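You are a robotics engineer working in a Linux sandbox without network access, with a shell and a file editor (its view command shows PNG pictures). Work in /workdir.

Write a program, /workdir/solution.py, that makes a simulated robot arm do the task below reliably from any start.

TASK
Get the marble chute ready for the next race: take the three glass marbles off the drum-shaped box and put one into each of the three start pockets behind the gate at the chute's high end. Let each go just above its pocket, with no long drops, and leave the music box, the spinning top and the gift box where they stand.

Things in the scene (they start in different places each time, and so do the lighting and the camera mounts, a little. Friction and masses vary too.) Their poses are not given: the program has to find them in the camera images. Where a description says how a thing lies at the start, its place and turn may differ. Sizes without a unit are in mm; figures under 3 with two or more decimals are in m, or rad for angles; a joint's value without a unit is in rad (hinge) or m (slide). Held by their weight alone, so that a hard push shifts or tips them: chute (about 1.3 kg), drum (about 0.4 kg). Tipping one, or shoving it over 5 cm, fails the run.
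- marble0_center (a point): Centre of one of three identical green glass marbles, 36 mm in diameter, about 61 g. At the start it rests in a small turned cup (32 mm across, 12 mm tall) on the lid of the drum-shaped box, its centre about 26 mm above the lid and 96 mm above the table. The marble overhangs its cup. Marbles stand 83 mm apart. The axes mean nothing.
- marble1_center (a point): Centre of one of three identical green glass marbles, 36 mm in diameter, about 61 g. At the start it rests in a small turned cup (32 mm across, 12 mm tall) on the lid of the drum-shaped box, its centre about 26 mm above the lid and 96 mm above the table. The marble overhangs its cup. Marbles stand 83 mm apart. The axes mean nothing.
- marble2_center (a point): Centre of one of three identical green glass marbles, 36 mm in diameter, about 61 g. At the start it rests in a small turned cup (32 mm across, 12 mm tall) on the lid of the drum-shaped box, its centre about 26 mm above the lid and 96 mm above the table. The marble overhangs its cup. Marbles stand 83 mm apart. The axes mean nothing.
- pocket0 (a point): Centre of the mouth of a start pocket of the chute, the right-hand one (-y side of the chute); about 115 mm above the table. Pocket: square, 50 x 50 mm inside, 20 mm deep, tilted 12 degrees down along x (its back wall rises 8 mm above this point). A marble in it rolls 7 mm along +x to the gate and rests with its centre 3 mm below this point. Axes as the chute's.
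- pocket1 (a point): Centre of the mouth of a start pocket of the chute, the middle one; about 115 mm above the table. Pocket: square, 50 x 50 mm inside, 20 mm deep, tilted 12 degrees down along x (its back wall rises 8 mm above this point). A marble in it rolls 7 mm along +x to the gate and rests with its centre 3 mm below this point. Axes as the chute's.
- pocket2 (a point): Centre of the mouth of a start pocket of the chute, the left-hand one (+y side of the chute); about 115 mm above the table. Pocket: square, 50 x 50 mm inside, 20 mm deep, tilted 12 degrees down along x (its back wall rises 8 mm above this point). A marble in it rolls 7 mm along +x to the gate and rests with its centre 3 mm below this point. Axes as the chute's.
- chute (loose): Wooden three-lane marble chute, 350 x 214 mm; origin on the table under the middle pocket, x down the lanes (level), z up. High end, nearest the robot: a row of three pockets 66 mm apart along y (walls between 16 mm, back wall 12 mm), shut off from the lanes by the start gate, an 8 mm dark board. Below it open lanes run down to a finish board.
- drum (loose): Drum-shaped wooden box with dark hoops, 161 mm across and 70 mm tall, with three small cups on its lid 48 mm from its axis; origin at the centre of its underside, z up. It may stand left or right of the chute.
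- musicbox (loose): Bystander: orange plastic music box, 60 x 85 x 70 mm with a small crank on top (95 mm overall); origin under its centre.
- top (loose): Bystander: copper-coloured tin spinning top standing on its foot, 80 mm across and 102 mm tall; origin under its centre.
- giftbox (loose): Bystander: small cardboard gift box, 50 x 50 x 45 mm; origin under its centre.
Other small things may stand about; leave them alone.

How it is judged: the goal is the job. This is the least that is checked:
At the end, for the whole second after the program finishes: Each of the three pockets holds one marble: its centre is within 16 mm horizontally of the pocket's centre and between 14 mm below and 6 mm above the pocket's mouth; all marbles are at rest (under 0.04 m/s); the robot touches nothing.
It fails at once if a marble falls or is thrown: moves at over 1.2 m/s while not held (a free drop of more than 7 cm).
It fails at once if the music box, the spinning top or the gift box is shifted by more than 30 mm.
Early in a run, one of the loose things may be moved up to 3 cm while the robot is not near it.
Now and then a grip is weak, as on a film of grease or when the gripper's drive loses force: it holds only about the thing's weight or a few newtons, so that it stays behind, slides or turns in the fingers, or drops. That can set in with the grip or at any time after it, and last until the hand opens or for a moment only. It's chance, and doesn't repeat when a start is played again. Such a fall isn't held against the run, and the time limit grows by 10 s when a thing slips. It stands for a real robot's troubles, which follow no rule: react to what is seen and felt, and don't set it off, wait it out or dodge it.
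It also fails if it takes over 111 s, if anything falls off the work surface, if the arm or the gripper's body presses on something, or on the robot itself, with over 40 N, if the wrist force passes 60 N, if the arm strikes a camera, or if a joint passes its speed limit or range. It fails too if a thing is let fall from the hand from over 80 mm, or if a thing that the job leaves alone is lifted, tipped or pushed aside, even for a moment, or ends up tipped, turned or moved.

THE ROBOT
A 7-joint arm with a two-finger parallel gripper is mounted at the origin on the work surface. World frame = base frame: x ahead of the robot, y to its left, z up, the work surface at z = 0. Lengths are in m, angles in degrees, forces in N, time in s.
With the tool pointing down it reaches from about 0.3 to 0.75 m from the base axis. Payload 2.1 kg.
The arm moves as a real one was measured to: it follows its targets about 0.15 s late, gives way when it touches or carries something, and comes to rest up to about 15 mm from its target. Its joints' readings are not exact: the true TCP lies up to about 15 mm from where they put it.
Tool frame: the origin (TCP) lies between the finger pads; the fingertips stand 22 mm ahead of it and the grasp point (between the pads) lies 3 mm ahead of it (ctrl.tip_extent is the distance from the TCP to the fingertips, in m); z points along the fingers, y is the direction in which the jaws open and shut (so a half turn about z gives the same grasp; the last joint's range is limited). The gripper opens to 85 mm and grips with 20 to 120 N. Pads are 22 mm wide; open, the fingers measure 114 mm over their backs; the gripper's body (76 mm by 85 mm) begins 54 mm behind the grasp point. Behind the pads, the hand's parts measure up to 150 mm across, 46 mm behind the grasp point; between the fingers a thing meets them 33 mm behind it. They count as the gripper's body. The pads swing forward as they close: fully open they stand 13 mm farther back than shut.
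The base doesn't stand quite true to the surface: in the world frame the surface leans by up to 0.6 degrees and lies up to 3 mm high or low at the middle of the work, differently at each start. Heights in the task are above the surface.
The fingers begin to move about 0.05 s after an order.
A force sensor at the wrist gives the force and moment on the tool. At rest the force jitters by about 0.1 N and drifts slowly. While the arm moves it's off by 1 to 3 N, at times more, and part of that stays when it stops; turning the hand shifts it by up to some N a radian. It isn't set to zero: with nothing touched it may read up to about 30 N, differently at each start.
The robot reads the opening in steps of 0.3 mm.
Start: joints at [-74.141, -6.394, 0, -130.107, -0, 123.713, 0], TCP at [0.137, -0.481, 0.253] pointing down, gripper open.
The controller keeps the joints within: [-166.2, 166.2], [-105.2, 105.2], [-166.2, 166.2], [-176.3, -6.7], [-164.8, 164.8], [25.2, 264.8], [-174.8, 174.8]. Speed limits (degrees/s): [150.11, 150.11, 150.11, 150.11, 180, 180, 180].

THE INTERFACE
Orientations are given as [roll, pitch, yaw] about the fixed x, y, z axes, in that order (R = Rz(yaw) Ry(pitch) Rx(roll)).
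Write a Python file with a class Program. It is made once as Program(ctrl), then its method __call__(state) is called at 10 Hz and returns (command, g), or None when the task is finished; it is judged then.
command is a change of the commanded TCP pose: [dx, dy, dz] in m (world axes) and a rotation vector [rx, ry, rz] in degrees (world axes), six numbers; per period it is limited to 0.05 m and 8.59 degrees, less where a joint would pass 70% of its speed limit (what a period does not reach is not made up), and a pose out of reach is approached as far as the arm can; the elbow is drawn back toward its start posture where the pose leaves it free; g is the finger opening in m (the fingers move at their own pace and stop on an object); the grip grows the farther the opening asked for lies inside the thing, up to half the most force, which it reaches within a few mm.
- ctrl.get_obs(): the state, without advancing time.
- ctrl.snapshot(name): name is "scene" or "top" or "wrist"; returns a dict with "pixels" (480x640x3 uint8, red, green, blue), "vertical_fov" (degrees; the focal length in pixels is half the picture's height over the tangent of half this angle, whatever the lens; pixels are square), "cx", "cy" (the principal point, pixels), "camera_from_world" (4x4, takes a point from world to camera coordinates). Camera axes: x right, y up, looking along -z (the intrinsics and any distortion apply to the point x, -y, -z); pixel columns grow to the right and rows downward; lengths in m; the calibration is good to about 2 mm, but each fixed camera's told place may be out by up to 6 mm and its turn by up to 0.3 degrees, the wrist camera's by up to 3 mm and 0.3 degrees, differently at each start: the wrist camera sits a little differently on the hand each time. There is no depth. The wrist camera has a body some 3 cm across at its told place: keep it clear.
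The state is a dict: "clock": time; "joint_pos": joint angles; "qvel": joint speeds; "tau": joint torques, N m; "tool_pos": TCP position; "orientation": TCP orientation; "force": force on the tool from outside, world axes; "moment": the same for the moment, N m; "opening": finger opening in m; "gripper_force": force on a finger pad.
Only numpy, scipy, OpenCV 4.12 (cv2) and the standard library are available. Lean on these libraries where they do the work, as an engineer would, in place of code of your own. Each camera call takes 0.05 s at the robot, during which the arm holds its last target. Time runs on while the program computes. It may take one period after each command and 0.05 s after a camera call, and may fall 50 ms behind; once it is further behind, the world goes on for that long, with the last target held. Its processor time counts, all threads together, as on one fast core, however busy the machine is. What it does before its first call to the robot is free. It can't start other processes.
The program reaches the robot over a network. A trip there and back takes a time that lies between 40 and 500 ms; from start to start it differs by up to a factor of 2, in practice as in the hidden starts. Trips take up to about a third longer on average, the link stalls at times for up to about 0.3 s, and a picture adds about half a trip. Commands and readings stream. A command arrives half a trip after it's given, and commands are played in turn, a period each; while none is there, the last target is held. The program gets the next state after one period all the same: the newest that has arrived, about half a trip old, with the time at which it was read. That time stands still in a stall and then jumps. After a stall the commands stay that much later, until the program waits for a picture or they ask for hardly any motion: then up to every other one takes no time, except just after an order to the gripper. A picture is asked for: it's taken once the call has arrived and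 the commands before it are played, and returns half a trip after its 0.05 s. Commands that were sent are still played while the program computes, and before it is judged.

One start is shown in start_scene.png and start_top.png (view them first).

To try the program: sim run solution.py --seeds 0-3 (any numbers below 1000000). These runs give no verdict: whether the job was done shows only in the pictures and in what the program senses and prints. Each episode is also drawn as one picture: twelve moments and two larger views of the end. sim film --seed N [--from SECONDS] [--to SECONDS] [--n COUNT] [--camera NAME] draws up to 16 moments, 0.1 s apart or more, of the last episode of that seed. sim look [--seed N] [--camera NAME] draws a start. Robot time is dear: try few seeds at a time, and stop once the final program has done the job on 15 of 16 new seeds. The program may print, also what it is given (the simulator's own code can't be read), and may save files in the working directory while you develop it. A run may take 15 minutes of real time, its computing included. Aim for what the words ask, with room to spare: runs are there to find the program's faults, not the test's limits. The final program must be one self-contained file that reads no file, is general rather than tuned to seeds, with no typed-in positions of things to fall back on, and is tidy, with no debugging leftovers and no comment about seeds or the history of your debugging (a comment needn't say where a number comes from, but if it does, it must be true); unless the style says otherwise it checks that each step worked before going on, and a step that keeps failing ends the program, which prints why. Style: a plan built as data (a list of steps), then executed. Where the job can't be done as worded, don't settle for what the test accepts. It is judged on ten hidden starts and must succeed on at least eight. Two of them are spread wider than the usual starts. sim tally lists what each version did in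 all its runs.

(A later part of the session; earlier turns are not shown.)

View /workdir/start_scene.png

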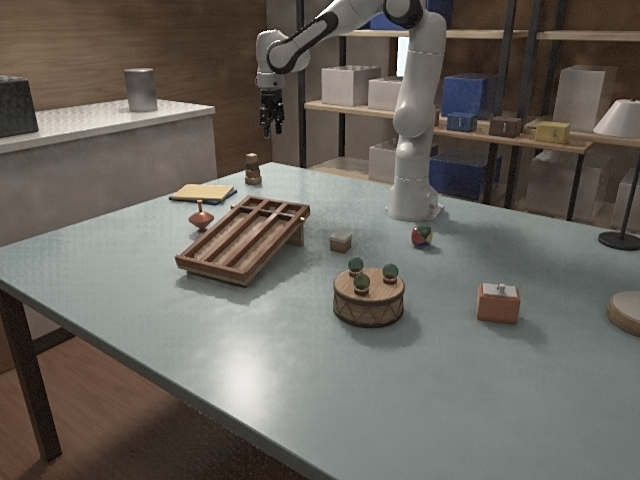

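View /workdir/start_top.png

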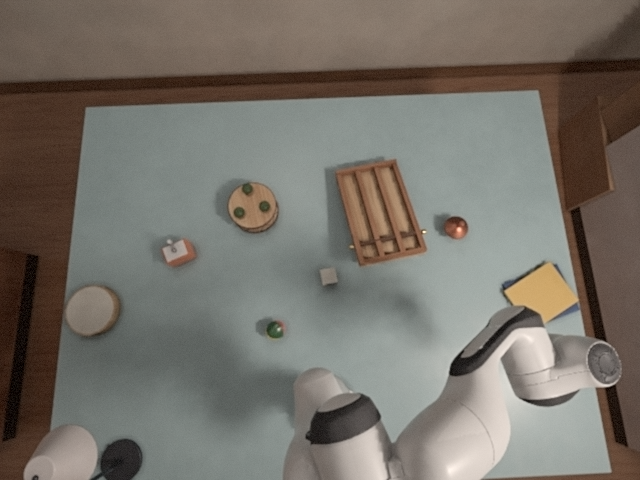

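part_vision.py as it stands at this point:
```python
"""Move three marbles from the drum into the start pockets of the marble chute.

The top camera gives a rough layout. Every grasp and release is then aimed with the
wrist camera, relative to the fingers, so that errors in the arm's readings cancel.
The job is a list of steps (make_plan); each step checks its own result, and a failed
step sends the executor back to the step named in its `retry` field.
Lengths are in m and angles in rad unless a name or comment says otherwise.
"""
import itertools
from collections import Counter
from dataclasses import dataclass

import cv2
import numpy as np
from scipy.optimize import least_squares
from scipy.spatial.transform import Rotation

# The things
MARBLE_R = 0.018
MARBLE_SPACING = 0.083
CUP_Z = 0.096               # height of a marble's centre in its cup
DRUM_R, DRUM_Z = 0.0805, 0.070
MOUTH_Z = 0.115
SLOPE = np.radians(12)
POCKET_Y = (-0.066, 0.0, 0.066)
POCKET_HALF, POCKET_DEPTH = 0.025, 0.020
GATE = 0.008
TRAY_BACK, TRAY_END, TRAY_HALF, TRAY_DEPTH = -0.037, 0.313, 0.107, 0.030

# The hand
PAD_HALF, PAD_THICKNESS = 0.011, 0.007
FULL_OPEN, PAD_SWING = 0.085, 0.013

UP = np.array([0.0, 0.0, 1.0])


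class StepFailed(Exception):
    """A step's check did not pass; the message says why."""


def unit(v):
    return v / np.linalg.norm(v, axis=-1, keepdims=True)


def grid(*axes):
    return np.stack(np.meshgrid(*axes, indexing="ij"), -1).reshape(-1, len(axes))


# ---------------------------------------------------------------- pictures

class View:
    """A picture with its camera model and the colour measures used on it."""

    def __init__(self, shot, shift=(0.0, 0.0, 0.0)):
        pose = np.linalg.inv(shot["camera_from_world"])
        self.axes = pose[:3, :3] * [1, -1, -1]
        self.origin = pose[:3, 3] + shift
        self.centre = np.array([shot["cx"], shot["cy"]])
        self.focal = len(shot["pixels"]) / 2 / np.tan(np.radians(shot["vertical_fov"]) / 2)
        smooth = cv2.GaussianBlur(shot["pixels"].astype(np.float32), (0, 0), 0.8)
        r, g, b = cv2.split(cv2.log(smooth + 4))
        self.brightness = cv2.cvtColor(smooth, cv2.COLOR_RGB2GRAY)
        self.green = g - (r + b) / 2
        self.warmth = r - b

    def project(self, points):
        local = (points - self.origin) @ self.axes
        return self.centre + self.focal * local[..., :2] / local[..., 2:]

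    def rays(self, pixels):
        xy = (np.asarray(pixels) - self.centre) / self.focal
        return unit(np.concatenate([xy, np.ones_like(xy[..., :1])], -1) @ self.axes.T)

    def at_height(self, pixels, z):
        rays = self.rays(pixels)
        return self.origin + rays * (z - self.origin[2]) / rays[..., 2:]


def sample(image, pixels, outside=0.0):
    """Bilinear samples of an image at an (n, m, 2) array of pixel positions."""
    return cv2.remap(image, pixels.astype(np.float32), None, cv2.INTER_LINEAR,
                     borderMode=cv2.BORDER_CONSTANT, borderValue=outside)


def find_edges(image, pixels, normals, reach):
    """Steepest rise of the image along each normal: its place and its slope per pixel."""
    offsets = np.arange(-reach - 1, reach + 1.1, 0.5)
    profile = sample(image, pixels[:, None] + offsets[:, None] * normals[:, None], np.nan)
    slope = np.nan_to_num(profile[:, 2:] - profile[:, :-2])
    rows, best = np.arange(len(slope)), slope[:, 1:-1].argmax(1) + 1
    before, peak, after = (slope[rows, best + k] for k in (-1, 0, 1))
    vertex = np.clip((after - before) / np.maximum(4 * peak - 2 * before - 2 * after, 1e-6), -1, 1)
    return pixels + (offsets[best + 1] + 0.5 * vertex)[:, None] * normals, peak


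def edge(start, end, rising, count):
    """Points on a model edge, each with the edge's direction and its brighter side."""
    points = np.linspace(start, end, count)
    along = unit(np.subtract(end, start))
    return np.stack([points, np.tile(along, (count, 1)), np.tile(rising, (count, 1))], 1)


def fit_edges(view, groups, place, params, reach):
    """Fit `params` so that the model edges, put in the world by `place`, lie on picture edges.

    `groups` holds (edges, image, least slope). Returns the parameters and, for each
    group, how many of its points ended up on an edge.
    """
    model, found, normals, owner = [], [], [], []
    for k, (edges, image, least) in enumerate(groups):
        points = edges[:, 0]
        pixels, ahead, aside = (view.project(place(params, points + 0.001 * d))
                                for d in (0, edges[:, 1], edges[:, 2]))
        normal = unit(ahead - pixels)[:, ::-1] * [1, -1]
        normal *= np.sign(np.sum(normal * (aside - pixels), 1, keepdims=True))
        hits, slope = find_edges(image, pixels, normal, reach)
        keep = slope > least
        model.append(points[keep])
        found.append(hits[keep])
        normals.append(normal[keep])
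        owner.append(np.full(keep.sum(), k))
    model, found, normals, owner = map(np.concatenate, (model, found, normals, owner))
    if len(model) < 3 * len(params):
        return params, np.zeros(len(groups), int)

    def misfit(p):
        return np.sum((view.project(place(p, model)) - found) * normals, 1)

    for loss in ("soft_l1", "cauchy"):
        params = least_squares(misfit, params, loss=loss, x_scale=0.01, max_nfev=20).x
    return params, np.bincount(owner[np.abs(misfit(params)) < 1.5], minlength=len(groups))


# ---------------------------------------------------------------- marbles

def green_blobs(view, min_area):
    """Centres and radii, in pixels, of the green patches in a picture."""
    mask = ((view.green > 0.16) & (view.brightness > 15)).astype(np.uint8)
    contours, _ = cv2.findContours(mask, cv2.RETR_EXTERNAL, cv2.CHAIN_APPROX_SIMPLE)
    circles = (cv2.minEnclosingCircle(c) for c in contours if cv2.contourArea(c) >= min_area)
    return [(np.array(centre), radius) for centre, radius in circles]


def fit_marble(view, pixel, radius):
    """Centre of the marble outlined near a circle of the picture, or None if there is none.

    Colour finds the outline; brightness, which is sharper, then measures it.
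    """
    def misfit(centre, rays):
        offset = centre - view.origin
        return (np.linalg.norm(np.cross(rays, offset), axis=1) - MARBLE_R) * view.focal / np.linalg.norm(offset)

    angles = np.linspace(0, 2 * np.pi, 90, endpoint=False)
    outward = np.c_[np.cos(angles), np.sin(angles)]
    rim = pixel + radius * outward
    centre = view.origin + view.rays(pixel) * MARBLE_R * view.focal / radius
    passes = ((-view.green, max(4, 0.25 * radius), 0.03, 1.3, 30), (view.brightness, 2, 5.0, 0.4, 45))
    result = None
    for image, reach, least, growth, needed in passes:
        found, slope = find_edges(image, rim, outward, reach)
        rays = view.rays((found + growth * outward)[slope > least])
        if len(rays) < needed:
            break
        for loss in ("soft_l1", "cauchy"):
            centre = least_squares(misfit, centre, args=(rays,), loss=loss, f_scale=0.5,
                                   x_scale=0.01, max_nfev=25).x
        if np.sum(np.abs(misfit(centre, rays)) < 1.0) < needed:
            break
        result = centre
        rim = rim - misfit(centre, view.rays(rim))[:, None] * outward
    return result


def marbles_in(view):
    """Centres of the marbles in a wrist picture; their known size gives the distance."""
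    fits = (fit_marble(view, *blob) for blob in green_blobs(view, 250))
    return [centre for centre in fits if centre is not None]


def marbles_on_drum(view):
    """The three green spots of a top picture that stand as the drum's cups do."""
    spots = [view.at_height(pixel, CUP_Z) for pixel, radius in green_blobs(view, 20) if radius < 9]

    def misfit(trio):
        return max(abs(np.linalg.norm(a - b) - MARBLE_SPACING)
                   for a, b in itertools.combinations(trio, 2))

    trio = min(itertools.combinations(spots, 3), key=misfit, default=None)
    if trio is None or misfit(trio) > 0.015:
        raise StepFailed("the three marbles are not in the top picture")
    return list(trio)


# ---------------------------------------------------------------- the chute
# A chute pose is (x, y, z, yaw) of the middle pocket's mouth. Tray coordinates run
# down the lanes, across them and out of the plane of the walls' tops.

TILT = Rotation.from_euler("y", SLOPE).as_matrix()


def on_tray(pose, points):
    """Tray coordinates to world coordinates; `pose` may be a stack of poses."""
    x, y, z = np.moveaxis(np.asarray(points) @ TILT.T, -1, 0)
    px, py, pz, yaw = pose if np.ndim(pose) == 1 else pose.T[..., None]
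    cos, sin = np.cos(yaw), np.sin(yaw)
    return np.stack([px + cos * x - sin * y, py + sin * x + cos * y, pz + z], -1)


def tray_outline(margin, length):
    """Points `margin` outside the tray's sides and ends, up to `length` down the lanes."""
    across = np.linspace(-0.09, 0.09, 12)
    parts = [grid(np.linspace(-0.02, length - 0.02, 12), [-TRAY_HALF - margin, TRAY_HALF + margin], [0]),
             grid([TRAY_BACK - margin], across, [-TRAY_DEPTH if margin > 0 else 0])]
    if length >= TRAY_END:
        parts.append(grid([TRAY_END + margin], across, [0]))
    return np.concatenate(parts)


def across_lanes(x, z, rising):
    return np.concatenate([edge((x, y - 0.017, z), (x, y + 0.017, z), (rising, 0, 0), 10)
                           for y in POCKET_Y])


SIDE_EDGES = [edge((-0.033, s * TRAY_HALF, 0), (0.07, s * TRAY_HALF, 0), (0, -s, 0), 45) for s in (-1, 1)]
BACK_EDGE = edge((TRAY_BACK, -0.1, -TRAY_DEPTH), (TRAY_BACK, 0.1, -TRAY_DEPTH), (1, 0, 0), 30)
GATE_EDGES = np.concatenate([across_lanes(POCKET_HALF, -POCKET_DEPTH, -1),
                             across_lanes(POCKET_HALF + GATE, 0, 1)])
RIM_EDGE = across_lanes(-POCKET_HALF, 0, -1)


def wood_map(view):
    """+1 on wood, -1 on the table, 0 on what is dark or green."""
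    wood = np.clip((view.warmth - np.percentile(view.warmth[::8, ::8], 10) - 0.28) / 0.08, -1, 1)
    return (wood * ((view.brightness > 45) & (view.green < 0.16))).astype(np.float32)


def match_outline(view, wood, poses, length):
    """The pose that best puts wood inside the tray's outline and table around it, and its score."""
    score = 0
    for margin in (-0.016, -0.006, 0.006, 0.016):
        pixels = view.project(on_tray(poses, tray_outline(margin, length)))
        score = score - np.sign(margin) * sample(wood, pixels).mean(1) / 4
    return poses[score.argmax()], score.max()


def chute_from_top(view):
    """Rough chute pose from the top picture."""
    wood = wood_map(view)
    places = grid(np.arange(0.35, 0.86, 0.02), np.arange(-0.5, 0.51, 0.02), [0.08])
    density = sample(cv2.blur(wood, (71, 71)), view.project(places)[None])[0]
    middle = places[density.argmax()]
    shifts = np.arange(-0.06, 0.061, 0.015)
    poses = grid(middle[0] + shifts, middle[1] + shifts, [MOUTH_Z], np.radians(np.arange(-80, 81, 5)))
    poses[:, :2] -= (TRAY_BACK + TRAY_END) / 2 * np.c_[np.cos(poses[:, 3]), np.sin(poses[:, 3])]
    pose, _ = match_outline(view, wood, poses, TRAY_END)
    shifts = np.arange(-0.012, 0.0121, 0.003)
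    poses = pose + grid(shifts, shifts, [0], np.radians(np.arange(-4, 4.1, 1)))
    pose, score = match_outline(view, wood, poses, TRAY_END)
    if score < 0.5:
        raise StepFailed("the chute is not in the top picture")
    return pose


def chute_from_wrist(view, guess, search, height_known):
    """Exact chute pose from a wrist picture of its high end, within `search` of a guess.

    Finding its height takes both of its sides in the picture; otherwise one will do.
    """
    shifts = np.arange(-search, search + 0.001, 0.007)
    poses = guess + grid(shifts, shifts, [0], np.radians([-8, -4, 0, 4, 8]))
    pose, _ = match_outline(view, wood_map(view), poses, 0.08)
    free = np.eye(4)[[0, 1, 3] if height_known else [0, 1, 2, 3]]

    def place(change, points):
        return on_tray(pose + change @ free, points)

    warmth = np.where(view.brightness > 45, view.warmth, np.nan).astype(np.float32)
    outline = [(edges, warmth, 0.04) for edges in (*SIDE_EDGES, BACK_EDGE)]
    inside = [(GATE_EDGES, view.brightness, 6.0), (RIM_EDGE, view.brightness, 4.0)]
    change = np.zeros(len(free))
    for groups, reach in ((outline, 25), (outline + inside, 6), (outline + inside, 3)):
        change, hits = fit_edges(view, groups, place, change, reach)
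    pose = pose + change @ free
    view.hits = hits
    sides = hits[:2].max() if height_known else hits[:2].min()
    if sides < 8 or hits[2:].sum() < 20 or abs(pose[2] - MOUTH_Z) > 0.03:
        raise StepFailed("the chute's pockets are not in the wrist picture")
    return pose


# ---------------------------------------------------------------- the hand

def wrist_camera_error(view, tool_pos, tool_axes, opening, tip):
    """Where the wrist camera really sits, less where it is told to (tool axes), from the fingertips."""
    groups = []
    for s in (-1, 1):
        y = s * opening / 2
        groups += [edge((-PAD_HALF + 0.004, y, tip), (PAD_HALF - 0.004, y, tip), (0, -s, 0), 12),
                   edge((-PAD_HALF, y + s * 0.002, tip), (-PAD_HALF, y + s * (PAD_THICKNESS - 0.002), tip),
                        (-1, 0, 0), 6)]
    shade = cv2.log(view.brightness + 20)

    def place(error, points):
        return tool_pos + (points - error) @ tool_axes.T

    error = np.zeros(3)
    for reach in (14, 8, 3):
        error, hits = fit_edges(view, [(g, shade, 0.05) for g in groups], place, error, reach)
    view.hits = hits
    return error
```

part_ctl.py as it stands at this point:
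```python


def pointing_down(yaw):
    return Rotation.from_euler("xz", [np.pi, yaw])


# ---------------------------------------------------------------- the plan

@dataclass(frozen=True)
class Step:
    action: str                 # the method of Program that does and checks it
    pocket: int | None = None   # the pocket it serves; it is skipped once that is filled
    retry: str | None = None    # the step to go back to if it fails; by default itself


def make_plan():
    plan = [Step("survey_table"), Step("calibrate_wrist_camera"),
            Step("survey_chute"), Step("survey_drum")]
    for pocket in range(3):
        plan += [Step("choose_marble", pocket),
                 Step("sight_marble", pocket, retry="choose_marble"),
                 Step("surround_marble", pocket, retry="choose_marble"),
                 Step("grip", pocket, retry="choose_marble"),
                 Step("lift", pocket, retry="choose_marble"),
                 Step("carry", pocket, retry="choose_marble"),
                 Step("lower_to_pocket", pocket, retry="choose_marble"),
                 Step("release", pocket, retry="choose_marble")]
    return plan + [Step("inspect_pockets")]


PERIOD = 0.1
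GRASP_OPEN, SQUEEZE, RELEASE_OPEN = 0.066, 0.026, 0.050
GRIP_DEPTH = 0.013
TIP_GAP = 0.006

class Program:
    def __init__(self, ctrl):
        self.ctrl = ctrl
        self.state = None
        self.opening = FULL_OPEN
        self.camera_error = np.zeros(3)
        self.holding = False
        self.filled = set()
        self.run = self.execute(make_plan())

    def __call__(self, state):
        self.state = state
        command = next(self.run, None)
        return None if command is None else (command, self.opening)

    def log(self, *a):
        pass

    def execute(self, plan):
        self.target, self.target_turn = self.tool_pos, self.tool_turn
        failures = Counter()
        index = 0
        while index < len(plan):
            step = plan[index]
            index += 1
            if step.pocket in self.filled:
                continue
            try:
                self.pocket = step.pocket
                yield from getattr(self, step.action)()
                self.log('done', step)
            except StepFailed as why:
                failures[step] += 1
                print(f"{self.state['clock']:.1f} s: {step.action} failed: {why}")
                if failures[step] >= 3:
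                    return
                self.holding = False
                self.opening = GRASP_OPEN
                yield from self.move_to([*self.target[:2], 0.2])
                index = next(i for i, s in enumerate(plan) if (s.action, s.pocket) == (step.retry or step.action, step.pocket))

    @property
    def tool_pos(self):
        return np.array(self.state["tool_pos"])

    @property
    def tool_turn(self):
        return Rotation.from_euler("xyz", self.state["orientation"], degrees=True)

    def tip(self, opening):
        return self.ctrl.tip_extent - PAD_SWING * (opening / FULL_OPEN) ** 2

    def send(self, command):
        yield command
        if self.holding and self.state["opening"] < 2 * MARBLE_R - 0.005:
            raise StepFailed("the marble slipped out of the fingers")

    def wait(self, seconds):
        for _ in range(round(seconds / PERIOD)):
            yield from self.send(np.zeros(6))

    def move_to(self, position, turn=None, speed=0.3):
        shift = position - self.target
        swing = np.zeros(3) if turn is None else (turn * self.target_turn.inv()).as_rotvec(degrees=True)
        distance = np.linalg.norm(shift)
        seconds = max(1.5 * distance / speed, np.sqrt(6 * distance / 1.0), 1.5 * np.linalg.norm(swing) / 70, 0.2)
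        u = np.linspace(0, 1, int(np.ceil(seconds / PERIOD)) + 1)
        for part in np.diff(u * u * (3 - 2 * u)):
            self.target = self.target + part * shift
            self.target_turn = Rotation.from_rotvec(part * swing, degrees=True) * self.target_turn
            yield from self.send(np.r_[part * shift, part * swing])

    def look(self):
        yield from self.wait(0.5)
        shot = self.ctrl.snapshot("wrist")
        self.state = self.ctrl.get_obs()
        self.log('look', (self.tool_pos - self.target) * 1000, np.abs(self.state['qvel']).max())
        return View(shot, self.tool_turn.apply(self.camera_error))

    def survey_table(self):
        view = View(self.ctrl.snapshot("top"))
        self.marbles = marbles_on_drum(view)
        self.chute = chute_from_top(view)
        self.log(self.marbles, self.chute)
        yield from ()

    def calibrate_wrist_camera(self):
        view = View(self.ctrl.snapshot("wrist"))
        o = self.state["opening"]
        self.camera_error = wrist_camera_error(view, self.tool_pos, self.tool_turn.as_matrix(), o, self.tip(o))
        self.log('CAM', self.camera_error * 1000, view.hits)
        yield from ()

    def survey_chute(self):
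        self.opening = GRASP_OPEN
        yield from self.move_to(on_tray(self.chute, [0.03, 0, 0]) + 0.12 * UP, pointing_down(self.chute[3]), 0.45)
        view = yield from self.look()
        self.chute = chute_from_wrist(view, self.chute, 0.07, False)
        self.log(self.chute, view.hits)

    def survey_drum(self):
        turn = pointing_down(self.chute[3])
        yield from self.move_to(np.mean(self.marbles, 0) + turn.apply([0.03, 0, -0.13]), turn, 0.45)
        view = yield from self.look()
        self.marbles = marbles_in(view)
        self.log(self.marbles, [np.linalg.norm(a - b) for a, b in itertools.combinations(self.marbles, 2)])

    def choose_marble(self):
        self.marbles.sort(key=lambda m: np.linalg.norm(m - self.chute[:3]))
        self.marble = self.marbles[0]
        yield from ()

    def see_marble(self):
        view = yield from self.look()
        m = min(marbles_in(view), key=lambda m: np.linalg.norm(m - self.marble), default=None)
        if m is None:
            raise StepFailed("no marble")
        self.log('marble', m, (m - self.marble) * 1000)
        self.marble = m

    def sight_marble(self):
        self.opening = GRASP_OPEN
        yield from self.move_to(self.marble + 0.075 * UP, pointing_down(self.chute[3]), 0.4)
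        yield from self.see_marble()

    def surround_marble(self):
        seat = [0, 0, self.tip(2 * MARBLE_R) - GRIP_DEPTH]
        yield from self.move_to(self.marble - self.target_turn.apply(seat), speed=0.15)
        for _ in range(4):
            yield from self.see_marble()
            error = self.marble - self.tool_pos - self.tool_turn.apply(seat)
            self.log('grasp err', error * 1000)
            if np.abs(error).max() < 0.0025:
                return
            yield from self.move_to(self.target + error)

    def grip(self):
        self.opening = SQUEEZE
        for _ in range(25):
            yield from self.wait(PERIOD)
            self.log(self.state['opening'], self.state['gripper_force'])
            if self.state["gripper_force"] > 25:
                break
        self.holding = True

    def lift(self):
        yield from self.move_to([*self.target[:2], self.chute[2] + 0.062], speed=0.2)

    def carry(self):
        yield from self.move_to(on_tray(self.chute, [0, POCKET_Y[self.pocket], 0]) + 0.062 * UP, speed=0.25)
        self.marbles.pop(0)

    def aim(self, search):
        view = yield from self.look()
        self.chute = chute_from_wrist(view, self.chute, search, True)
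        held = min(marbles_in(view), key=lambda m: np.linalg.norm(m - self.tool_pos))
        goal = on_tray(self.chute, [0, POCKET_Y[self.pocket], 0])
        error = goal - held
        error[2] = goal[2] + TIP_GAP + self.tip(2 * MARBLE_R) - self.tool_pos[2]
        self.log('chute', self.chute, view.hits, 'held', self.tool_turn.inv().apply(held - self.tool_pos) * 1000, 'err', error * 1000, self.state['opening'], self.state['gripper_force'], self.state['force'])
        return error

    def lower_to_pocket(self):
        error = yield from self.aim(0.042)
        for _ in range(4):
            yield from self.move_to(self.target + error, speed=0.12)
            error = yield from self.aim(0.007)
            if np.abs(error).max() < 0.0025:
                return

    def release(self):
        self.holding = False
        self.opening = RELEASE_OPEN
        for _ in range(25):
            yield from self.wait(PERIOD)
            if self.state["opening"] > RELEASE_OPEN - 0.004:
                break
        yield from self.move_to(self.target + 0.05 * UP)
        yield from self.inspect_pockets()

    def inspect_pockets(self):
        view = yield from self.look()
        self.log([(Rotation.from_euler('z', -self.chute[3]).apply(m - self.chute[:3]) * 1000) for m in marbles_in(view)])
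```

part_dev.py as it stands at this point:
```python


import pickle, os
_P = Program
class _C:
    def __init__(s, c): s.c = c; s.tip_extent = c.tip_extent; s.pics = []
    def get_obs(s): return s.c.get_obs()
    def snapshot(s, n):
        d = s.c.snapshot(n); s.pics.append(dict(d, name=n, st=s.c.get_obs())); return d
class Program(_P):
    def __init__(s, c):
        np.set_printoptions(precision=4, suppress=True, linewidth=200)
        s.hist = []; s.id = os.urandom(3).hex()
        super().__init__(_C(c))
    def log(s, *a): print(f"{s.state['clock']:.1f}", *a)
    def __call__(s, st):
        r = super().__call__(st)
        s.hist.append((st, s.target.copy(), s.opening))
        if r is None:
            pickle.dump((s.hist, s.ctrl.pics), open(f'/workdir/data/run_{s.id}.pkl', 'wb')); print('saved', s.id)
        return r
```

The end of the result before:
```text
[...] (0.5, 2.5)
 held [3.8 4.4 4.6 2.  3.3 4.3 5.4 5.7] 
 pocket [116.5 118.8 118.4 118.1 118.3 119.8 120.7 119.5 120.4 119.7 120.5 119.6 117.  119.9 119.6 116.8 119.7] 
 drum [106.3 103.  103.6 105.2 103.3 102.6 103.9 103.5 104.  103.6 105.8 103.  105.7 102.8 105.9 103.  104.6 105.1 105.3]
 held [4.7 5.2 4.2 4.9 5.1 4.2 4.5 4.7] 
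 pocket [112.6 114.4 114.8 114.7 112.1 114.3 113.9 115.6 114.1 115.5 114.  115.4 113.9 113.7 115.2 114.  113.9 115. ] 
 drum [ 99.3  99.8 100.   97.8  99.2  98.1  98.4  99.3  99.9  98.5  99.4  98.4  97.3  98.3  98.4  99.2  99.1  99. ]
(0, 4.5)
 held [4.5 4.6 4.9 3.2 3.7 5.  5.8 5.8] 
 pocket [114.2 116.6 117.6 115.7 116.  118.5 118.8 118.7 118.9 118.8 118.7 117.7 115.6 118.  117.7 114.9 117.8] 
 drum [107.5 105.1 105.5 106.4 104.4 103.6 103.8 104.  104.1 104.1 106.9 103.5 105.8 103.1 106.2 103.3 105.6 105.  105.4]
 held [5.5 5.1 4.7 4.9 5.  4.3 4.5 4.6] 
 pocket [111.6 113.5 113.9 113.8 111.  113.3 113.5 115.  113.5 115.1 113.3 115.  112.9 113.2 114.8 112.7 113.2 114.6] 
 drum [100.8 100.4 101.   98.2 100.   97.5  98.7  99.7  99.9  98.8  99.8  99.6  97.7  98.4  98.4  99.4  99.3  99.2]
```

```bash
cd /workdir; python - <<'E'
s=open('part_vision.py').read()
a=s.index('def fit_marble'); b=s.index('def marbles_in')
s=s[:a]+'''def fit_marble(view, pixel, radius):
    """Centre of the marble outlined near a circle of the picture, or None if there is none."""
    def misfit(centre, rays):
        offset = centre - view.origin
        miss = np.linalg.norm(np.cross(rays, offset), axis=1) - MARBLE_R
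        return miss * view.focal / np.linalg.norm(offset)

    angles = np.linspace(0, 2 * np.pi, 90, endpoint=False)
    outward = np.c_[np.cos(angles), np.sin(angles)]
    rim = pixel + radius * outward
    centre = view.origin + view.rays(pixel) * MARBLE_R * view.focal / radius
    for reach in (max(4, 0.3 * radius), 3):
        found, slope = find_edges(-view.green, rim, outward, reach)
        # A colour edge shows up shifted toward its darker side, by more the higher the contrast.
        inner, outer = sample(view.brightness, np.stack([found - 3 * outward, found + 4 * outward]))
        found += 3.5 * ((outer - inner) / (outer + inner + 1))[:, None] * outward
        rays = view.rays(found[slope > 0.02])
        if len(rays) < 40:
            return None
        for loss in ("soft_l1", "cauchy"):
            centre = least_squares(misfit, centre, args=(rays,), loss=loss, f_scale=0.5,
                                   x_scale=0.01, max_nfev=25).x
        rim = rim - misfit(centre, view.rays(rim))[:, None] * outward
    return centre if np.sum(np.abs(misfit(centre, rays)) < 1.0) >= 40 else None


'''+s[b:]
s=s.replace('''class StepFailed(Exception):
    """A step's check did not pass; the message says why."""
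''','''class StepFailed(Exception):
    """A step's check did not pass; the message says why."""


class MarbleLost(StepFailed):
    """The marble is no longer between the fingers."""
''')
s=s.replace('''def tray_outline''','''def to_tray(pose, points):
    """World coordinates to tray coordinates."""
    return Rotation.from_euler("z", -pose[3]).apply(points - pose[:3]) @ TILT


def over_tray(pose, points, margin=0.0):
    """Whether points lie within the tray's outline, widened by `margin`."""
    x, y, _ = to_tray(pose, points).T
    return (x > TRAY_BACK - margin) & (x < TRAY_END + margin) & (np.abs(y) < TRAY_HALF + margin)


def pocket_of(pose, marble):
    """Index of the pocket that a marble lies in, or None."""
    x, y, z = to_tray(pose, marble)
    pocket = int(np.argmin(np.abs(np.subtract(POCKET_Y, y))))
    inside = max(abs(x), abs(y - POCKET_Y[pocket])) < 0.016 and abs(z) < 0.014
    return pocket if inside else None


def tray_outline''')
s=s.replace('''def marbles_on_drum(view):''','''def green_spots(view):
    """Pixels of the marble-sized green spots of a top picture."""
    return [pixel for pixel, radius in green_blobs(view, 20) if radius < 9]


def marbles_on_drum(view):''')
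s=s.replace("for pixel, radius in green_blobs(view, 20) if radius < 9]\n\n    def misfit(trio)","for pixel in green_spots(view)]\n\n    def misfit(trio)")
a=s.index('# The hand\n'); b=s.index('UP = ')
s=s[:a]+'''# The hand
PAD_HALF, PAD_THICKNESS = 0.011, 0.007
FULL_OPEN, PAD_SWING = 0.085, 0.013

# The job
PERIOD = 0.1
WIDE_OPEN, NARROW_OPEN, SQUEEZED = 0.066, 0.050, 0.026
FIRM_GRIP = 30.0            # N on a pad
GRIP_DEPTH = 0.012          # the fingertips reach this far past a held marble's centre
TIP_GAP = 0.008             # fingertips above the pocket's mouth when letting go
CARRY_HEIGHT = 0.058        # TCP above the pockets' mouths when travelling
TOLERANCE = 0.003
BUMP = 15.0                 # N of wrist force that stop an approach
MAX_TRIES = 4

'''+s[b:]
open('part_vision.py','w').write(s)
E
cat > part_ctl.py <<'E'


def hand_turn(yaw, tilt=0.0):
    """The hand pointing down with this yaw, then tilted about the jaws' axis."""
    return Rotation.from_euler("xyz", [np.pi, tilt, yaw])


def hand_clearance(points, marble, turn, opening):
    """Least distance from obstacle points to the open hand around a marble, on its way in."""
    # Half width, half span and lowest end of the fingers, knuckles, body and camera.
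    parts = np.array([[0.013, opening / 2 + 0.0145, GRIP_DEPTH], [0.020, opening / 2 + 0.033, -0.025],
                      [0.038, 0.043, -0.055], [0.095, 0.060, -0.108]])
    x, y, z = turn.inv().apply(points - marble).T
    beyond = np.c_[np.abs(x), np.abs(y), z][:, None] - parts
    return (np.linalg.norm(np.maximum(beyond, 0), axis=2) + np.minimum(beyond.max(2), 0)).min()


def choose_grasp(marble, obstacles, yaw):
    """Turn and opening of the hand that reach a marble with room to spare, preferably at `yaw`."""
    offset = obstacles - marble
    distance = np.linalg.norm(offset[:, :2], axis=1)
    near = obstacles[(distance > MARBLE_R + 0.002) & (distance < 0.2) & (offset[:, 2] > -0.011)]
    options = []
    for swing, tilt in np.radians(grid(np.arange(-90, 91, 15), [0, -15, 15, -30, 30])):
        turn = hand_turn(yaw + swing, tilt)
        wrist = marble - turn.apply([0, 0, 0.3])
        if not 0.28 < np.hypot(*wrist[:2]) < 0.77 or abs(yaw + swing - np.arctan2(wrist[1], wrist[0])) > 2.6:
            continue
        for opening in (WIDE_OPEN, NARROW_OPEN):
            room = hand_clearance(near, marble, turn, opening) if len(near) else np.inf
            bother = 0.002 * abs(swing) + 0.008 * abs(tilt) + 0.2 * (WIDE_OPEN - opening)
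            if room > 0:
                options.append((min(room, 0.015) - bother, turn, opening))
    if not options:
        raise StepFailed("the marble lies where the hand cannot get at it")
    return max(options, key=lambda option: option[0])[1:]


# ---------------------------------------------------------------- the arm

class Arm:
    """Motion, grip and pictures. Methods that take time are generators of commands."""

    def __init__(self, ctrl):
        self.ctrl = ctrl
        self.state = ctrl.get_obs()
        self.target, self.target_turn = self.pose()
        self.opening = FULL_OPEN
        self.holding = False
        self.camera_from_tool = None
        self.camera_error = np.zeros(3)

    def pose(self):
        return (np.array(self.state["tool_pos"]),
                Rotation.from_euler("xyz", self.state["orientation"], degrees=True))

    def tip(self, opening):
        """How far the fingertips stand ahead of the TCP."""
        return self.ctrl.tip_extent - PAD_SWING * (opening / FULL_OPEN) ** 2

    def send(self, command):
        yield command
        if self.holding and self.state["opening"] < 2 * MARBLE_R - 0.006:
            self.holding = False
            raise MarbleLost("the marble slipped out of the fingers")

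    def wait(self, seconds, until=lambda: False):
        """Hold still for at most `seconds`; returns whether the condition came true."""
        for _ in range(round(seconds / PERIOD)):
            if until():
                return True
            yield from self.send(np.zeros(6))
        return until()

    def move(self, *waypoints, turn=None, speed=0.4, accel=1.0, guarded=False):
        """Follow the waypoints, starting and stopping smoothly and keeping off the robot's base."""
        corners = np.array([self.target, *waypoints])
        along = np.r_[0, np.cumsum(np.linalg.norm(np.diff(corners, axis=0), axis=1))]
        swing = np.zeros(3) if turn is None else (turn * self.target_turn.inv()).as_rotvec(degrees=True)
        seconds = max(1.5 * along[-1] / speed, np.sqrt(6 * along[-1] / accel),
                      1.5 * np.linalg.norm(swing) / 70, PERIOD)
        u = np.linspace(0, 1, int(np.ceil(seconds / PERIOD)) + 1)
        progress = u * u * (3 - 2 * u)
        path = np.stack([np.interp(progress * along[-1], along, c) for c in corners.T], 1)
        radius = np.hypot(*path.T[:2])
        path[:, :2] *= np.maximum(1, min(0.34, radius[0], radius[-1]) / radius)[:, None]
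        free_force = np.array(self.state["force"])
        for point, part in zip(path[1:], np.diff(progress)):
            shift, self.target = point - self.target, point
            self.target_turn = Rotation.from_rotvec(part * swing, degrees=True) * self.target_turn
            yield from self.send(np.r_[shift, part * swing])
            if guarded and np.linalg.norm(self.state["force"] - free_force) > BUMP:
                raise StepFailed("the hand ran into something")

    def rise(self, height):
        """Back out along the fingers until the TCP is at least this high."""
        if self.target[2] < height - 0.005:
            back = self.target_turn.apply([0, 0, -1])
            yield from self.move(self.target + back * (height - self.target[2]) / back[2], speed=0.25)

    def look(self):
        """Come to rest; returns a wrist picture and the TCP's position and turn in it."""
        yield from self.wait(0.5)
        shot = self.ctrl.snapshot("wrist")
        pose = np.linalg.inv(shot["camera_from_world"]) @ self.camera_from_tool
        position, turn = pose[:3, 3], Rotation.from_matrix(pose[:3, :3])
        yield from self.wait(PERIOD)
        if np.linalg.norm(position - self.target) > 0.025:      # part of a move was out of reach
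            self.target, self.target_turn = position, turn
        return View(shot, turn.apply(self.camera_error)), position, turn


# ---------------------------------------------------------------- the plan

@dataclass(frozen=True)
class Step:
    action: str             # the method of Program that does the step and checks it
    marble: int = 0         # which of the three deliveries it is part of, from 1; 0 for none
    retry: str = ""         # the step to go on from if it fails; by default itself
    if_lost: str = ""       # the step to go on from if the marble slips out


def make_plan():
    plan = [Step("survey_table"), Step("calibrate_wrist_camera"), Step("survey_chute"), Step("survey_drum")]
    for n in (1, 2, 3):
        plan += [Step("choose_marble", n),
                 Step("sight_marble", n, retry="choose_marble"),
                 Step("surround_marble", n, retry="choose_marble"),
                 Step("grip", n, retry="surround_marble"),
                 Step("lift", n, retry="choose_marble", if_lost="choose_marble"),
                 Step("carry", n, if_lost="check_pockets"),
                 Step("lower_to_pocket", n, retry="carry", if_lost="check_pockets"),
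                 Step("release", n),
                 Step("check_pockets", n),
                 Step("count_marbles", n, retry="choose_marble")]
    return plan


class Program:
    def __init__(self, ctrl):
        self.ctrl = ctrl
        self.arm = Arm(ctrl)
        self.home = self.arm.pose()
        self.first_top = None       # the top picture from before anything was touched
        self.chute = None           # (x, y, z, yaw)
        self.drum = None            # centre of the triangle of marbles in their cups
        self.cups = []
        self.marbles = []           # where the marbles still to fetch are thought to be, next one first
        self.clutter = np.zeros((0, 3))     # points of other things, relative to a stray marble
        self.filled = set()
        self.pocket = None
        self.step = None
        self.run = self.execute(make_plan())

    def __call__(self, state):
        self.arm.state = state
        command = next(self.run, None)
        return None if command is None else (command, self.arm.opening)

    def execute(self, plan):
        place = {(step.action, step.marble): index for index, step in enumerate(plan)}
        failures = Counter()
        index = 0
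        while index < len(plan):
            step = self.step = plan[index]
            try:
                yield from getattr(self, step.action)()
                index += 1
            except StepFailed as why:
                failures[step] += 1
                print(f"{self.arm.state['clock']:.1f} s: {step.action} failed: {why}")
                if failures[step] == MAX_TRIES:
                    print(f"Giving up: {step.action} keeps failing. Pockets filled: {sorted(self.filled)}")
                    return
                after = step.if_lost if isinstance(why, MarbleLost) else step.retry
                index = place[after or step.action, step.marble]
        print(f"{self.arm.state['clock']:.1f} s: each pocket holds a marble")

    @property
    def carry_z(self):
        return self.chute[2] + CARRY_HEIGHT

    @property
    def seat(self):
        """Where a held marble's centre belongs, in tool coordinates."""
        return np.array([0, 0, self.arm.tip(2 * MARBLE_R) - GRIP_DEPTH])

    # Finding things

    def survey_table(self):
        yield from self.arm.wait(PERIOD)
        self.first_top = View(self.ctrl.snapshot("top"))
        self.marbles = marbles_on_drum(self.first_top)
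        self.chute = chute_from_top(self.first_top)

    def calibrate_wrist_camera(self):
        yield from self.arm.wait(PERIOD)
        shot = self.ctrl.snapshot("wrist")
        position, turn = self.arm.pose()
        pose = np.vstack([np.c_[turn.as_matrix(), position], [0, 0, 0, 1]])
        self.arm.camera_from_tool = shot["camera_from_world"] @ pose
        opening = self.arm.state["opening"]
        self.arm.camera_error = wrist_camera_error(View(shot), position, turn.as_matrix(),
                                                   opening, self.arm.tip(opening))

    def view_chute(self, height, search):
        """Measure the chute from above its middle pocket and note which pockets are filled."""
        yield from self.arm.move(on_tray(self.chute, [0.03, 0, 0]) + height * UP, turn=hand_turn(self.chute[3]))
        view, _, _ = yield from self.arm.look()
        self.chute = chute_from_wrist(view, self.chute, search, height_known=False)
        self.filled = {pocket_of(self.chute, marble) for marble in marbles_in(view)} - {None}

    def survey_chute(self):
        yield from self.view_chute(0.12, search=0.07)

    def survey_drum(self):
        turn = hand_turn(self.chute[3])
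        yield from self.arm.move(np.mean(self.marbles, 0) + turn.apply([0.035, 0, -0.13]), turn=turn)
        view, _, _ = yield from self.arm.look()
        seen = [marble for marble in marbles_in(view) if abs(marble[2] - CUP_Z) < 0.03]
        if len(seen) != 3:
            if seen:
                self.marbles = seen
            raise StepFailed(f"{len(seen)} marbles are in sight on the drum")
        self.cups, self.drum = seen, np.mean(seen, 0)
        self.marbles = sorted(seen, key=lambda marble: np.linalg.norm(marble - self.chute[:3]))

    def find_stray(self):
        """Look for a dropped marble with the top camera, the arm out of the way."""
        yield from self.arm.move(self.home[0], turn=self.home[1], speed=0.55)
        yield from self.arm.wait(0.2)
        view = View(self.ctrl.snapshot("top"))
        green_before = cv2.dilate(self.first_top.green, np.ones((5, 5), np.uint8))
        for pixel in green_spots(view):
            on_lid = view.at_height(pixel, DRUM_Z + MARBLE_R)
            in_tray = view.at_height(pixel, MOUTH_Z)
            in_tray = view.at_height(pixel, in_tray[2] - to_tray(self.chute, in_tray)[2])
            if np.linalg.norm(on_lid[:2] - self.drum[:2]) < DRUM_R:
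                marble = on_lid
            elif over_tray(self.chute, in_tray, -0.01):
                if to_tray(self.chute, in_tray)[0] < 0.1:       # it is in a pocket
                    continue
                marble = in_tray
            elif sample(green_before, pixel[None, None])[0, 0] < 0.16:
                marble = view.at_height(pixel, MARBLE_R)
            else:
                continue
            self.marbles = [marble]
            self.clutter = clutter_near(view, self.first_top, marble, self.chute, self.drum) - marble
            return
        raise StepFailed("the dropped marble is nowhere in sight")

    def obstacles(self):
        """Points on the things that stand around the next marble."""
        tray = grid(np.linspace(TRAY_BACK, TRAY_END, 44), np.linspace(-TRAY_HALF, TRAY_HALF, 27), [0, -TRAY_DEPTH])
        angles = np.linspace(0, 2 * np.pi, 48, endpoint=False)
        ring = np.c_[np.cos(angles), np.sin(angles), 0 * angles]
        lid = self.drum - (CUP_Z - DRUM_Z) * UP
        return np.concatenate([on_tray(self.chute, tray), self.marbles[0] + self.clutter,
                               *(lid + DRUM_R * ring - drop * UP for drop in (0, 0.02, 0.04, 0.06)),
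                               *(cup + 0.016 * ring[::4] - 0.014 * UP for cup in self.cups),
                               *(marble + MARBLE_R * ring[::4] + rise * UP
                                 for marble in self.marbles[1:] for rise in (0, 0.012))])

    # Picking a marble

    def choose_marble(self):
        if self.arm.opening == SQUEEZED:
            self.arm.opening = NARROW_OPEN
        yield from self.arm.rise(self.carry_z)
        if not self.marbles:
            yield from self.find_stray()

    def see_marble(self):
        """Measure the next marble afresh; returns the TCP's position and turn at that moment."""
        view, position, turn = yield from self.arm.look()
        expected, *others = self.marbles
        seen = [marble for marble in marbles_in(view)
                if pocket_of(self.chute, marble) is None and marble[2] > -0.01]
        if not seen:
            self.marbles = others
            raise StepFailed("the marble is not where it was expected")
        marble = min(seen, key=lambda marble: np.linalg.norm(marble - expected))
        self.marbles = [marble] + [other for other in others if np.linalg.norm(other - marble) > 0.03]
        return position, turn

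    def sight_marble(self):
        """Look at the marble from above and settle how the hand will come at it."""
        self.arm.opening = WIDE_OPEN
        marble = self.marbles[0]
        radius = np.hypot(*marble[:2])
        above = np.r_[marble[:2] * np.clip(radius, 0.32, 0.74) / radius, max(self.carry_z, marble[2] + 0.075)]
        yield from self.arm.move(above, turn=hand_turn(self.chute[3]))
        yield from self.see_marble()
        marble = self.marbles[0]
        turn, self.grasp_opening = choose_grasp(marble, self.obstacles(), self.chute[3])
        self.arm.opening = self.grasp_opening
        back = turn.apply([0, 0, -1])
        start = marble + back * (above[2] - marble[2]) / back[2]
        if np.linalg.norm(start - self.arm.target) > 0.015 or (turn * self.arm.target_turn.inv()).magnitude() > 0.1:
            yield from self.arm.move(start, turn=turn)
        if np.linalg.norm(start - marble) > 0.11:
            yield from self.arm.move(marble + 0.055 * back, speed=0.2, guarded=True)
            yield from self.see_marble()

    def surround_marble(self):
        self.arm.opening = self.grasp_opening
        yield from self.arm.wait(2, until=lambda: self.arm.state["opening"] > self.grasp_opening - 0.004)
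        goal = self.marbles[0] - self.arm.target_turn.apply(self.seat)
        for _ in range(5):
            yield from self.arm.move(goal, speed=0.15, accel=0.4, guarded=True)
            position, turn = yield from self.see_marble()
            error = self.marbles[0] - position - turn.apply(self.seat)
            self.log('grasp err', error * 1000)
            if np.abs(error).max() < TOLERANCE:
                return
            if np.linalg.norm(error) > 0.02:
                raise StepFailed("the marble has moved")
            goal = self.arm.target + error
        raise StepFailed("the fingers do not come to rest around the marble")

    def grip(self):
        arm = self.arm
        arm.opening = SQUEEZED
        yield from arm.wait(2, until=lambda: arm.state["opening"] < 2 * MARBLE_R + 0.002)
        firm = yield from arm.wait(0.6, until=lambda: arm.state["gripper_force"] > FIRM_GRIP)
        if not firm or abs(arm.state["opening"] - 2 * MARBLE_R) > 0.005:
            raise StepFailed(f"no firm grip ({arm.state['gripper_force']:.0f} N at "
                             f"{1000 * arm.state['opening']:.0f} mm)")
        arm.holding = True

    def lift(self):
        yield from self.arm.rise(self.carry_z)
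        # A marble that stays behind shows in the readings only once they show the hand raised.
        yield from self.arm.wait(1.5, until=lambda: self.arm.pose()[0][2] > self.carry_z - 0.025)
        del self.marbles[0]
        self.clutter = self.clutter[:0]

    # Placing it

    def carry(self):
        """Bring the marble over the farthest empty pocket, along the pockets and not across the lanes."""
        yield from self.arm.rise(self.carry_z)
        x, y, _ = to_tray(self.chute, self.arm.target)
        self.pocket = max({0, 1, 2} - self.filled, key=lambda pocket: abs(POCKET_Y[pocket] - y))
        stops = [np.sign(y) * (TRAY_HALF + 0.03)] if x > 0 and abs(y) > TRAY_HALF + 0.03 else []
        route = on_tray(self.chute, grid([0], stops + [POCKET_Y[self.pocket]], [0])) + CARRY_HEIGHT * UP
        yield from self.arm.move(*route, turn=hand_turn(self.chute[3]), speed=0.28)

    def aim(self, search):
        """The move that puts the held marble just above the middle of its pocket."""
        view, position, turn = yield from self.arm.look()
        self.chute = chute_from_wrist(view, self.chute, search, height_known=True)
        seat = position + turn.apply(self.seat)
        held = next((marble for marble in marbles_in(view) if np.linalg.norm(marble - seat) < 0.015), seat)
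        mouth = on_tray(self.chute, [0, POCKET_Y[self.pocket], 0])
        error = np.r_[(mouth - held)[:2], mouth[2] + TIP_GAP + GRIP_DEPTH - seat[2]]
        self.log('aim', view.hits, 'held', turn.inv().apply(held - position) * 1000, 'err', error * 1000)
        return error

    def lower_to_pocket(self):
        error = yield from self.aim(search=0.049)
        if np.linalg.norm(error[:2]) > 0.01:
            yield from self.arm.move(self.arm.target + error * [1, 1, 0])
            error = error * UP
        for _ in range(5):
            yield from self.arm.move(self.arm.target + error, speed=0.1, accel=0.35, guarded=True)
            error = yield from self.aim(search=0.007)
            if np.abs(error).max() < TOLERANCE:
                return
        raise StepFailed("the marble does not come to rest above the pocket")

    def release(self):
        self.arm.holding = False
        self.arm.opening = NARROW_OPEN
        if not (yield from self.arm.wait(2, until=lambda: self.arm.state["opening"] > NARROW_OPEN - 0.005)):
            raise StepFailed("the fingers do not open")

    def check_pockets(self):
        yield from self.arm.rise(self.carry_z - 0.01)
        self.arm.opening = WIDE_OPEN
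        yield from self.view_chute(0.09, search=0.035)

    def count_marbles(self):
        if len(self.filled) < self.step.marble:
            raise StepFailed(f"only {len(self.filled)} of the pockets hold a marble")
        yield from ()
E
cat >> part_vision.py <<'E'


def clutter_near(view, first, marble, chute, drum):
    """Columns of points where the top picture shows something other than table, chute or drum."""
    offsets = np.arange(-0.12, 0.121, 0.008)
    spots = grid(marble[0] + offsets, marble[1] + offsets, [0.04])
    table = np.median(first.warmth[160:320, 160:480])
    occupied = sample(view.warmth, view.project(spots)[None])[0] > table + 0.09
    known = (over_tray(chute, spots, 0.035) | (np.hypot(*(spots - drum).T[:2]) < DRUM_R + 0.035)
             | (np.hypot(*(spots - marble).T[:2]) < MARBLE_R + 0.012))
    return np.concatenate([spots[occupied & ~known] + rise * UP for rise in (-0.02, 0.005, 0.03, 0.055)])
E
cat > part_dev.py <<'E'


import pickle, os
_P = Program
class _C:
    def __init__(s, c): s.c = c; s.tip_extent = c.tip_extent; s.pics = []
    def get_obs(s): return s.c.get_obs()
    def snapshot(s, n):
        d = s.c.snapshot(n); s.pics.append(dict(d, name=n, st=s.c.get_obs())); return d
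class Program(_P):
    def __init__(s, c):
        np.set_printoptions(precision=1, suppress=True, linewidth=200)
        s.hist = []; s.id = os.urandom(3).hex(); s.last=None; s.L=[]
        super().__init__(_C(c))
    def log(s, *a): s.L.append(' '.join(map(str,[f"{s.arm.state['clock']:.1f}", *a])))
    def __call__(s, st):
        r = super().__call__(st)
        s.hist.append((st, s.arm.target.copy(), s.arm.opening, s.step.action, s.arm.holding))
        if s.step is not s.last:
            s.last=s.step; s.log('>>',s.step.action,s.step.marble, len(s.ctrl.pics), s.filled)
        if r is None:
            pickle.dump((s.hist, s.ctrl.pics), open(f'/workdir/data/run_{s.id}.pkl', 'wb')); open(f'/workdir/data/run_{s.id}.log','w').write('\n'.join(s.L)+'\n')
            print('saved', s.id, 'cam', s.arm.camera_error*1000, 'chute', s.chute*[1000,1000,1000,57.3], 'drum', s.drum*1000,'pics',len(s.ctrl.pics))
        return r
E
cat part_vision.py part_ctl.py part_dev.py > dev.py; time sim run dev.py --seeds 2-7
```

```text
seed 2: stopped at 12.29 s: the program stopped with an error, or used up its computing time (12.29 s)
  peaks (forces smoothed over 0.04 s; joint_speed as a share of its limit): {'wrist_N': 1.47, 'joint_speed': 0.22}
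  printed:
    Traceback (most recent call last):
      File "/workdir/dev.py", line 766, in __call__
        print('saved', s.id, 'cam', s.arm.camera_error*1000, 'chute', s.chute*[1000,1000,1000,57.3], 'drum', s.drum*1000,'pics',len(s.ctrl.pics))
                                                                                                             ~~~~~~^~~~~
    TypeError: unsupported operand type(s) for *: 'NoneType' and 'int'
    0.0 s: survey_table failed: the three marbles are not in the top picture
    7.9 s: survey_drum failed: 2 marbles are in sight on the drum
    9.6 s: survey_drum failed: 2 marbles are in sight on the drum
    10.9 s: survey_drum failed: 2 marbles are in sight on the drum
    12.1 s: survey_drum failed: 2 marbles are in sight on the drum
    Giving up: survey_drum keeps failing. Pockets filled: []
seed 3: ran (46.0 s, 0.05 s of it while the program computed)
  peaks (forces smoothed over 0.04 s; joint_speed as a share of its limit): {'wrist_N': 32.25, 'joint_speed': 0.32}
  printed:
    16.3 s: lift failed: the marble slipped out of the fingers
    29.7 s: lower_to_pocket failed: the chute's pockets are not in the wrist picture
    34.2 s: lower_to_pocket failed: the chute's pockets are not in the wrist picture
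    42.0 s: lower_to_pocket failed: the chute's pockets are not in the wrist picture
    44.4 s: lower_to_pocket failed: the chute's pockets are not in the wrist picture
    Giving up: lower_to_pocket keeps failing. Pockets filled: []
    saved 4a3749 cam [-1.1  0.3  2.4] chute [466.5 285.7  94.9   2.8] drum [ 475.8 -193.2   95.1] pics 19
seed 4: ran (55.53 s, 0.06 s of it while the program computed)
  peaks (forces smoothed over 0.04 s; joint_speed as a share of its limit): {'wrist_N': 1.87, 'joint_speed': 0.24}
  printed:
    54.0 s: each pocket holds a marble
    saved ccd68a cam [-0.9  0.  -1.6] chute [ 616.6 -127.7  118.1  -11.4] drum [551.1 239.4  96.7] pics 22
seed 5: ran (58.57 s, 0.05 s of it while the program computed)
  peaks (forces smoothed over 0.04 s; joint_speed as a share of its limit): {'wrist_N': 2.78, 'joint_speed': 0.36}
  printed:
    56.9 s: each pocket holds a marble
    saved e8261e cam [ 0.7  0.9 -0.1] chute [413.7 168.  115.2  -5.5] drum [ 629.8 -214.9   95.8] pics 19
seed 6: stopped at 2.23 s: the program stopped with an error, or used up its computing time (2.23 s)
  peaks (forces smoothed over 0.04 s; joint_speed as a share of its limit): {'wrist_N': 0.05, 'joint_speed': 0.0}
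  printed:
    Traceback (most recent call last):
      File "/workdir/dev.py", line 766, in __call__
        print('saved', s.id, 'cam', s.arm.camera_error*1000, 'chute', s.chute*[1000,1000,1000,57.3], 'drum', s.drum*1000,'pics',len(s.ctrl.pics))
                                                                      ~~~~~~~^~~~~~~~~~~~~~~~~~~~~~
    TypeError: can't multiply sequence by non-int of type 'NoneType'
    0.0 s: survey_table failed: the three marbles are not in the top picture
    0.5 s: survey_table failed: the three marbles are not in the top picture
    0.9 s: survey_table failed: the three marbles are not in the top picture
    1.7 s: survey_table failed: the three marbles are not in the top picture
    Giving up: survey_table keeps failing. Pockets filled: []
seed 7: ran (57.44 s, 0.06 s of it while the program computed)
  peaks (forces smoothed over 0.04 s; joint_speed as a share of its limit): {'wrist_N': 2.81, 'joint_speed': 0.32}
  printed:
    55.9 s: each pocket holds a marble
    saved e51b06 cam [-1.3 -0.6  1.8] chute [428.7 185.3 117.3  -7.1] drum [ 533.9 -312.4   98.2] pics 21
seed 2 drawn, picture: /workdir/pics/film_11_2.png
seed 3 drawn, picture: /workdir/pics/film_11_3.png
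seed 4 drawn, picture: /workdir/pics/film_11_4.png
seed 5 drawn, picture: /workdir/pics/film_11_5.png
seed 6 drawn, picture: /workdir/pics/film_11_6.png
seed 7 drawn, picture: /workdir/pics/film_11_7.png
6 run

real	2m26.456s
user	0m0.017s
sys	0m0.018s
```

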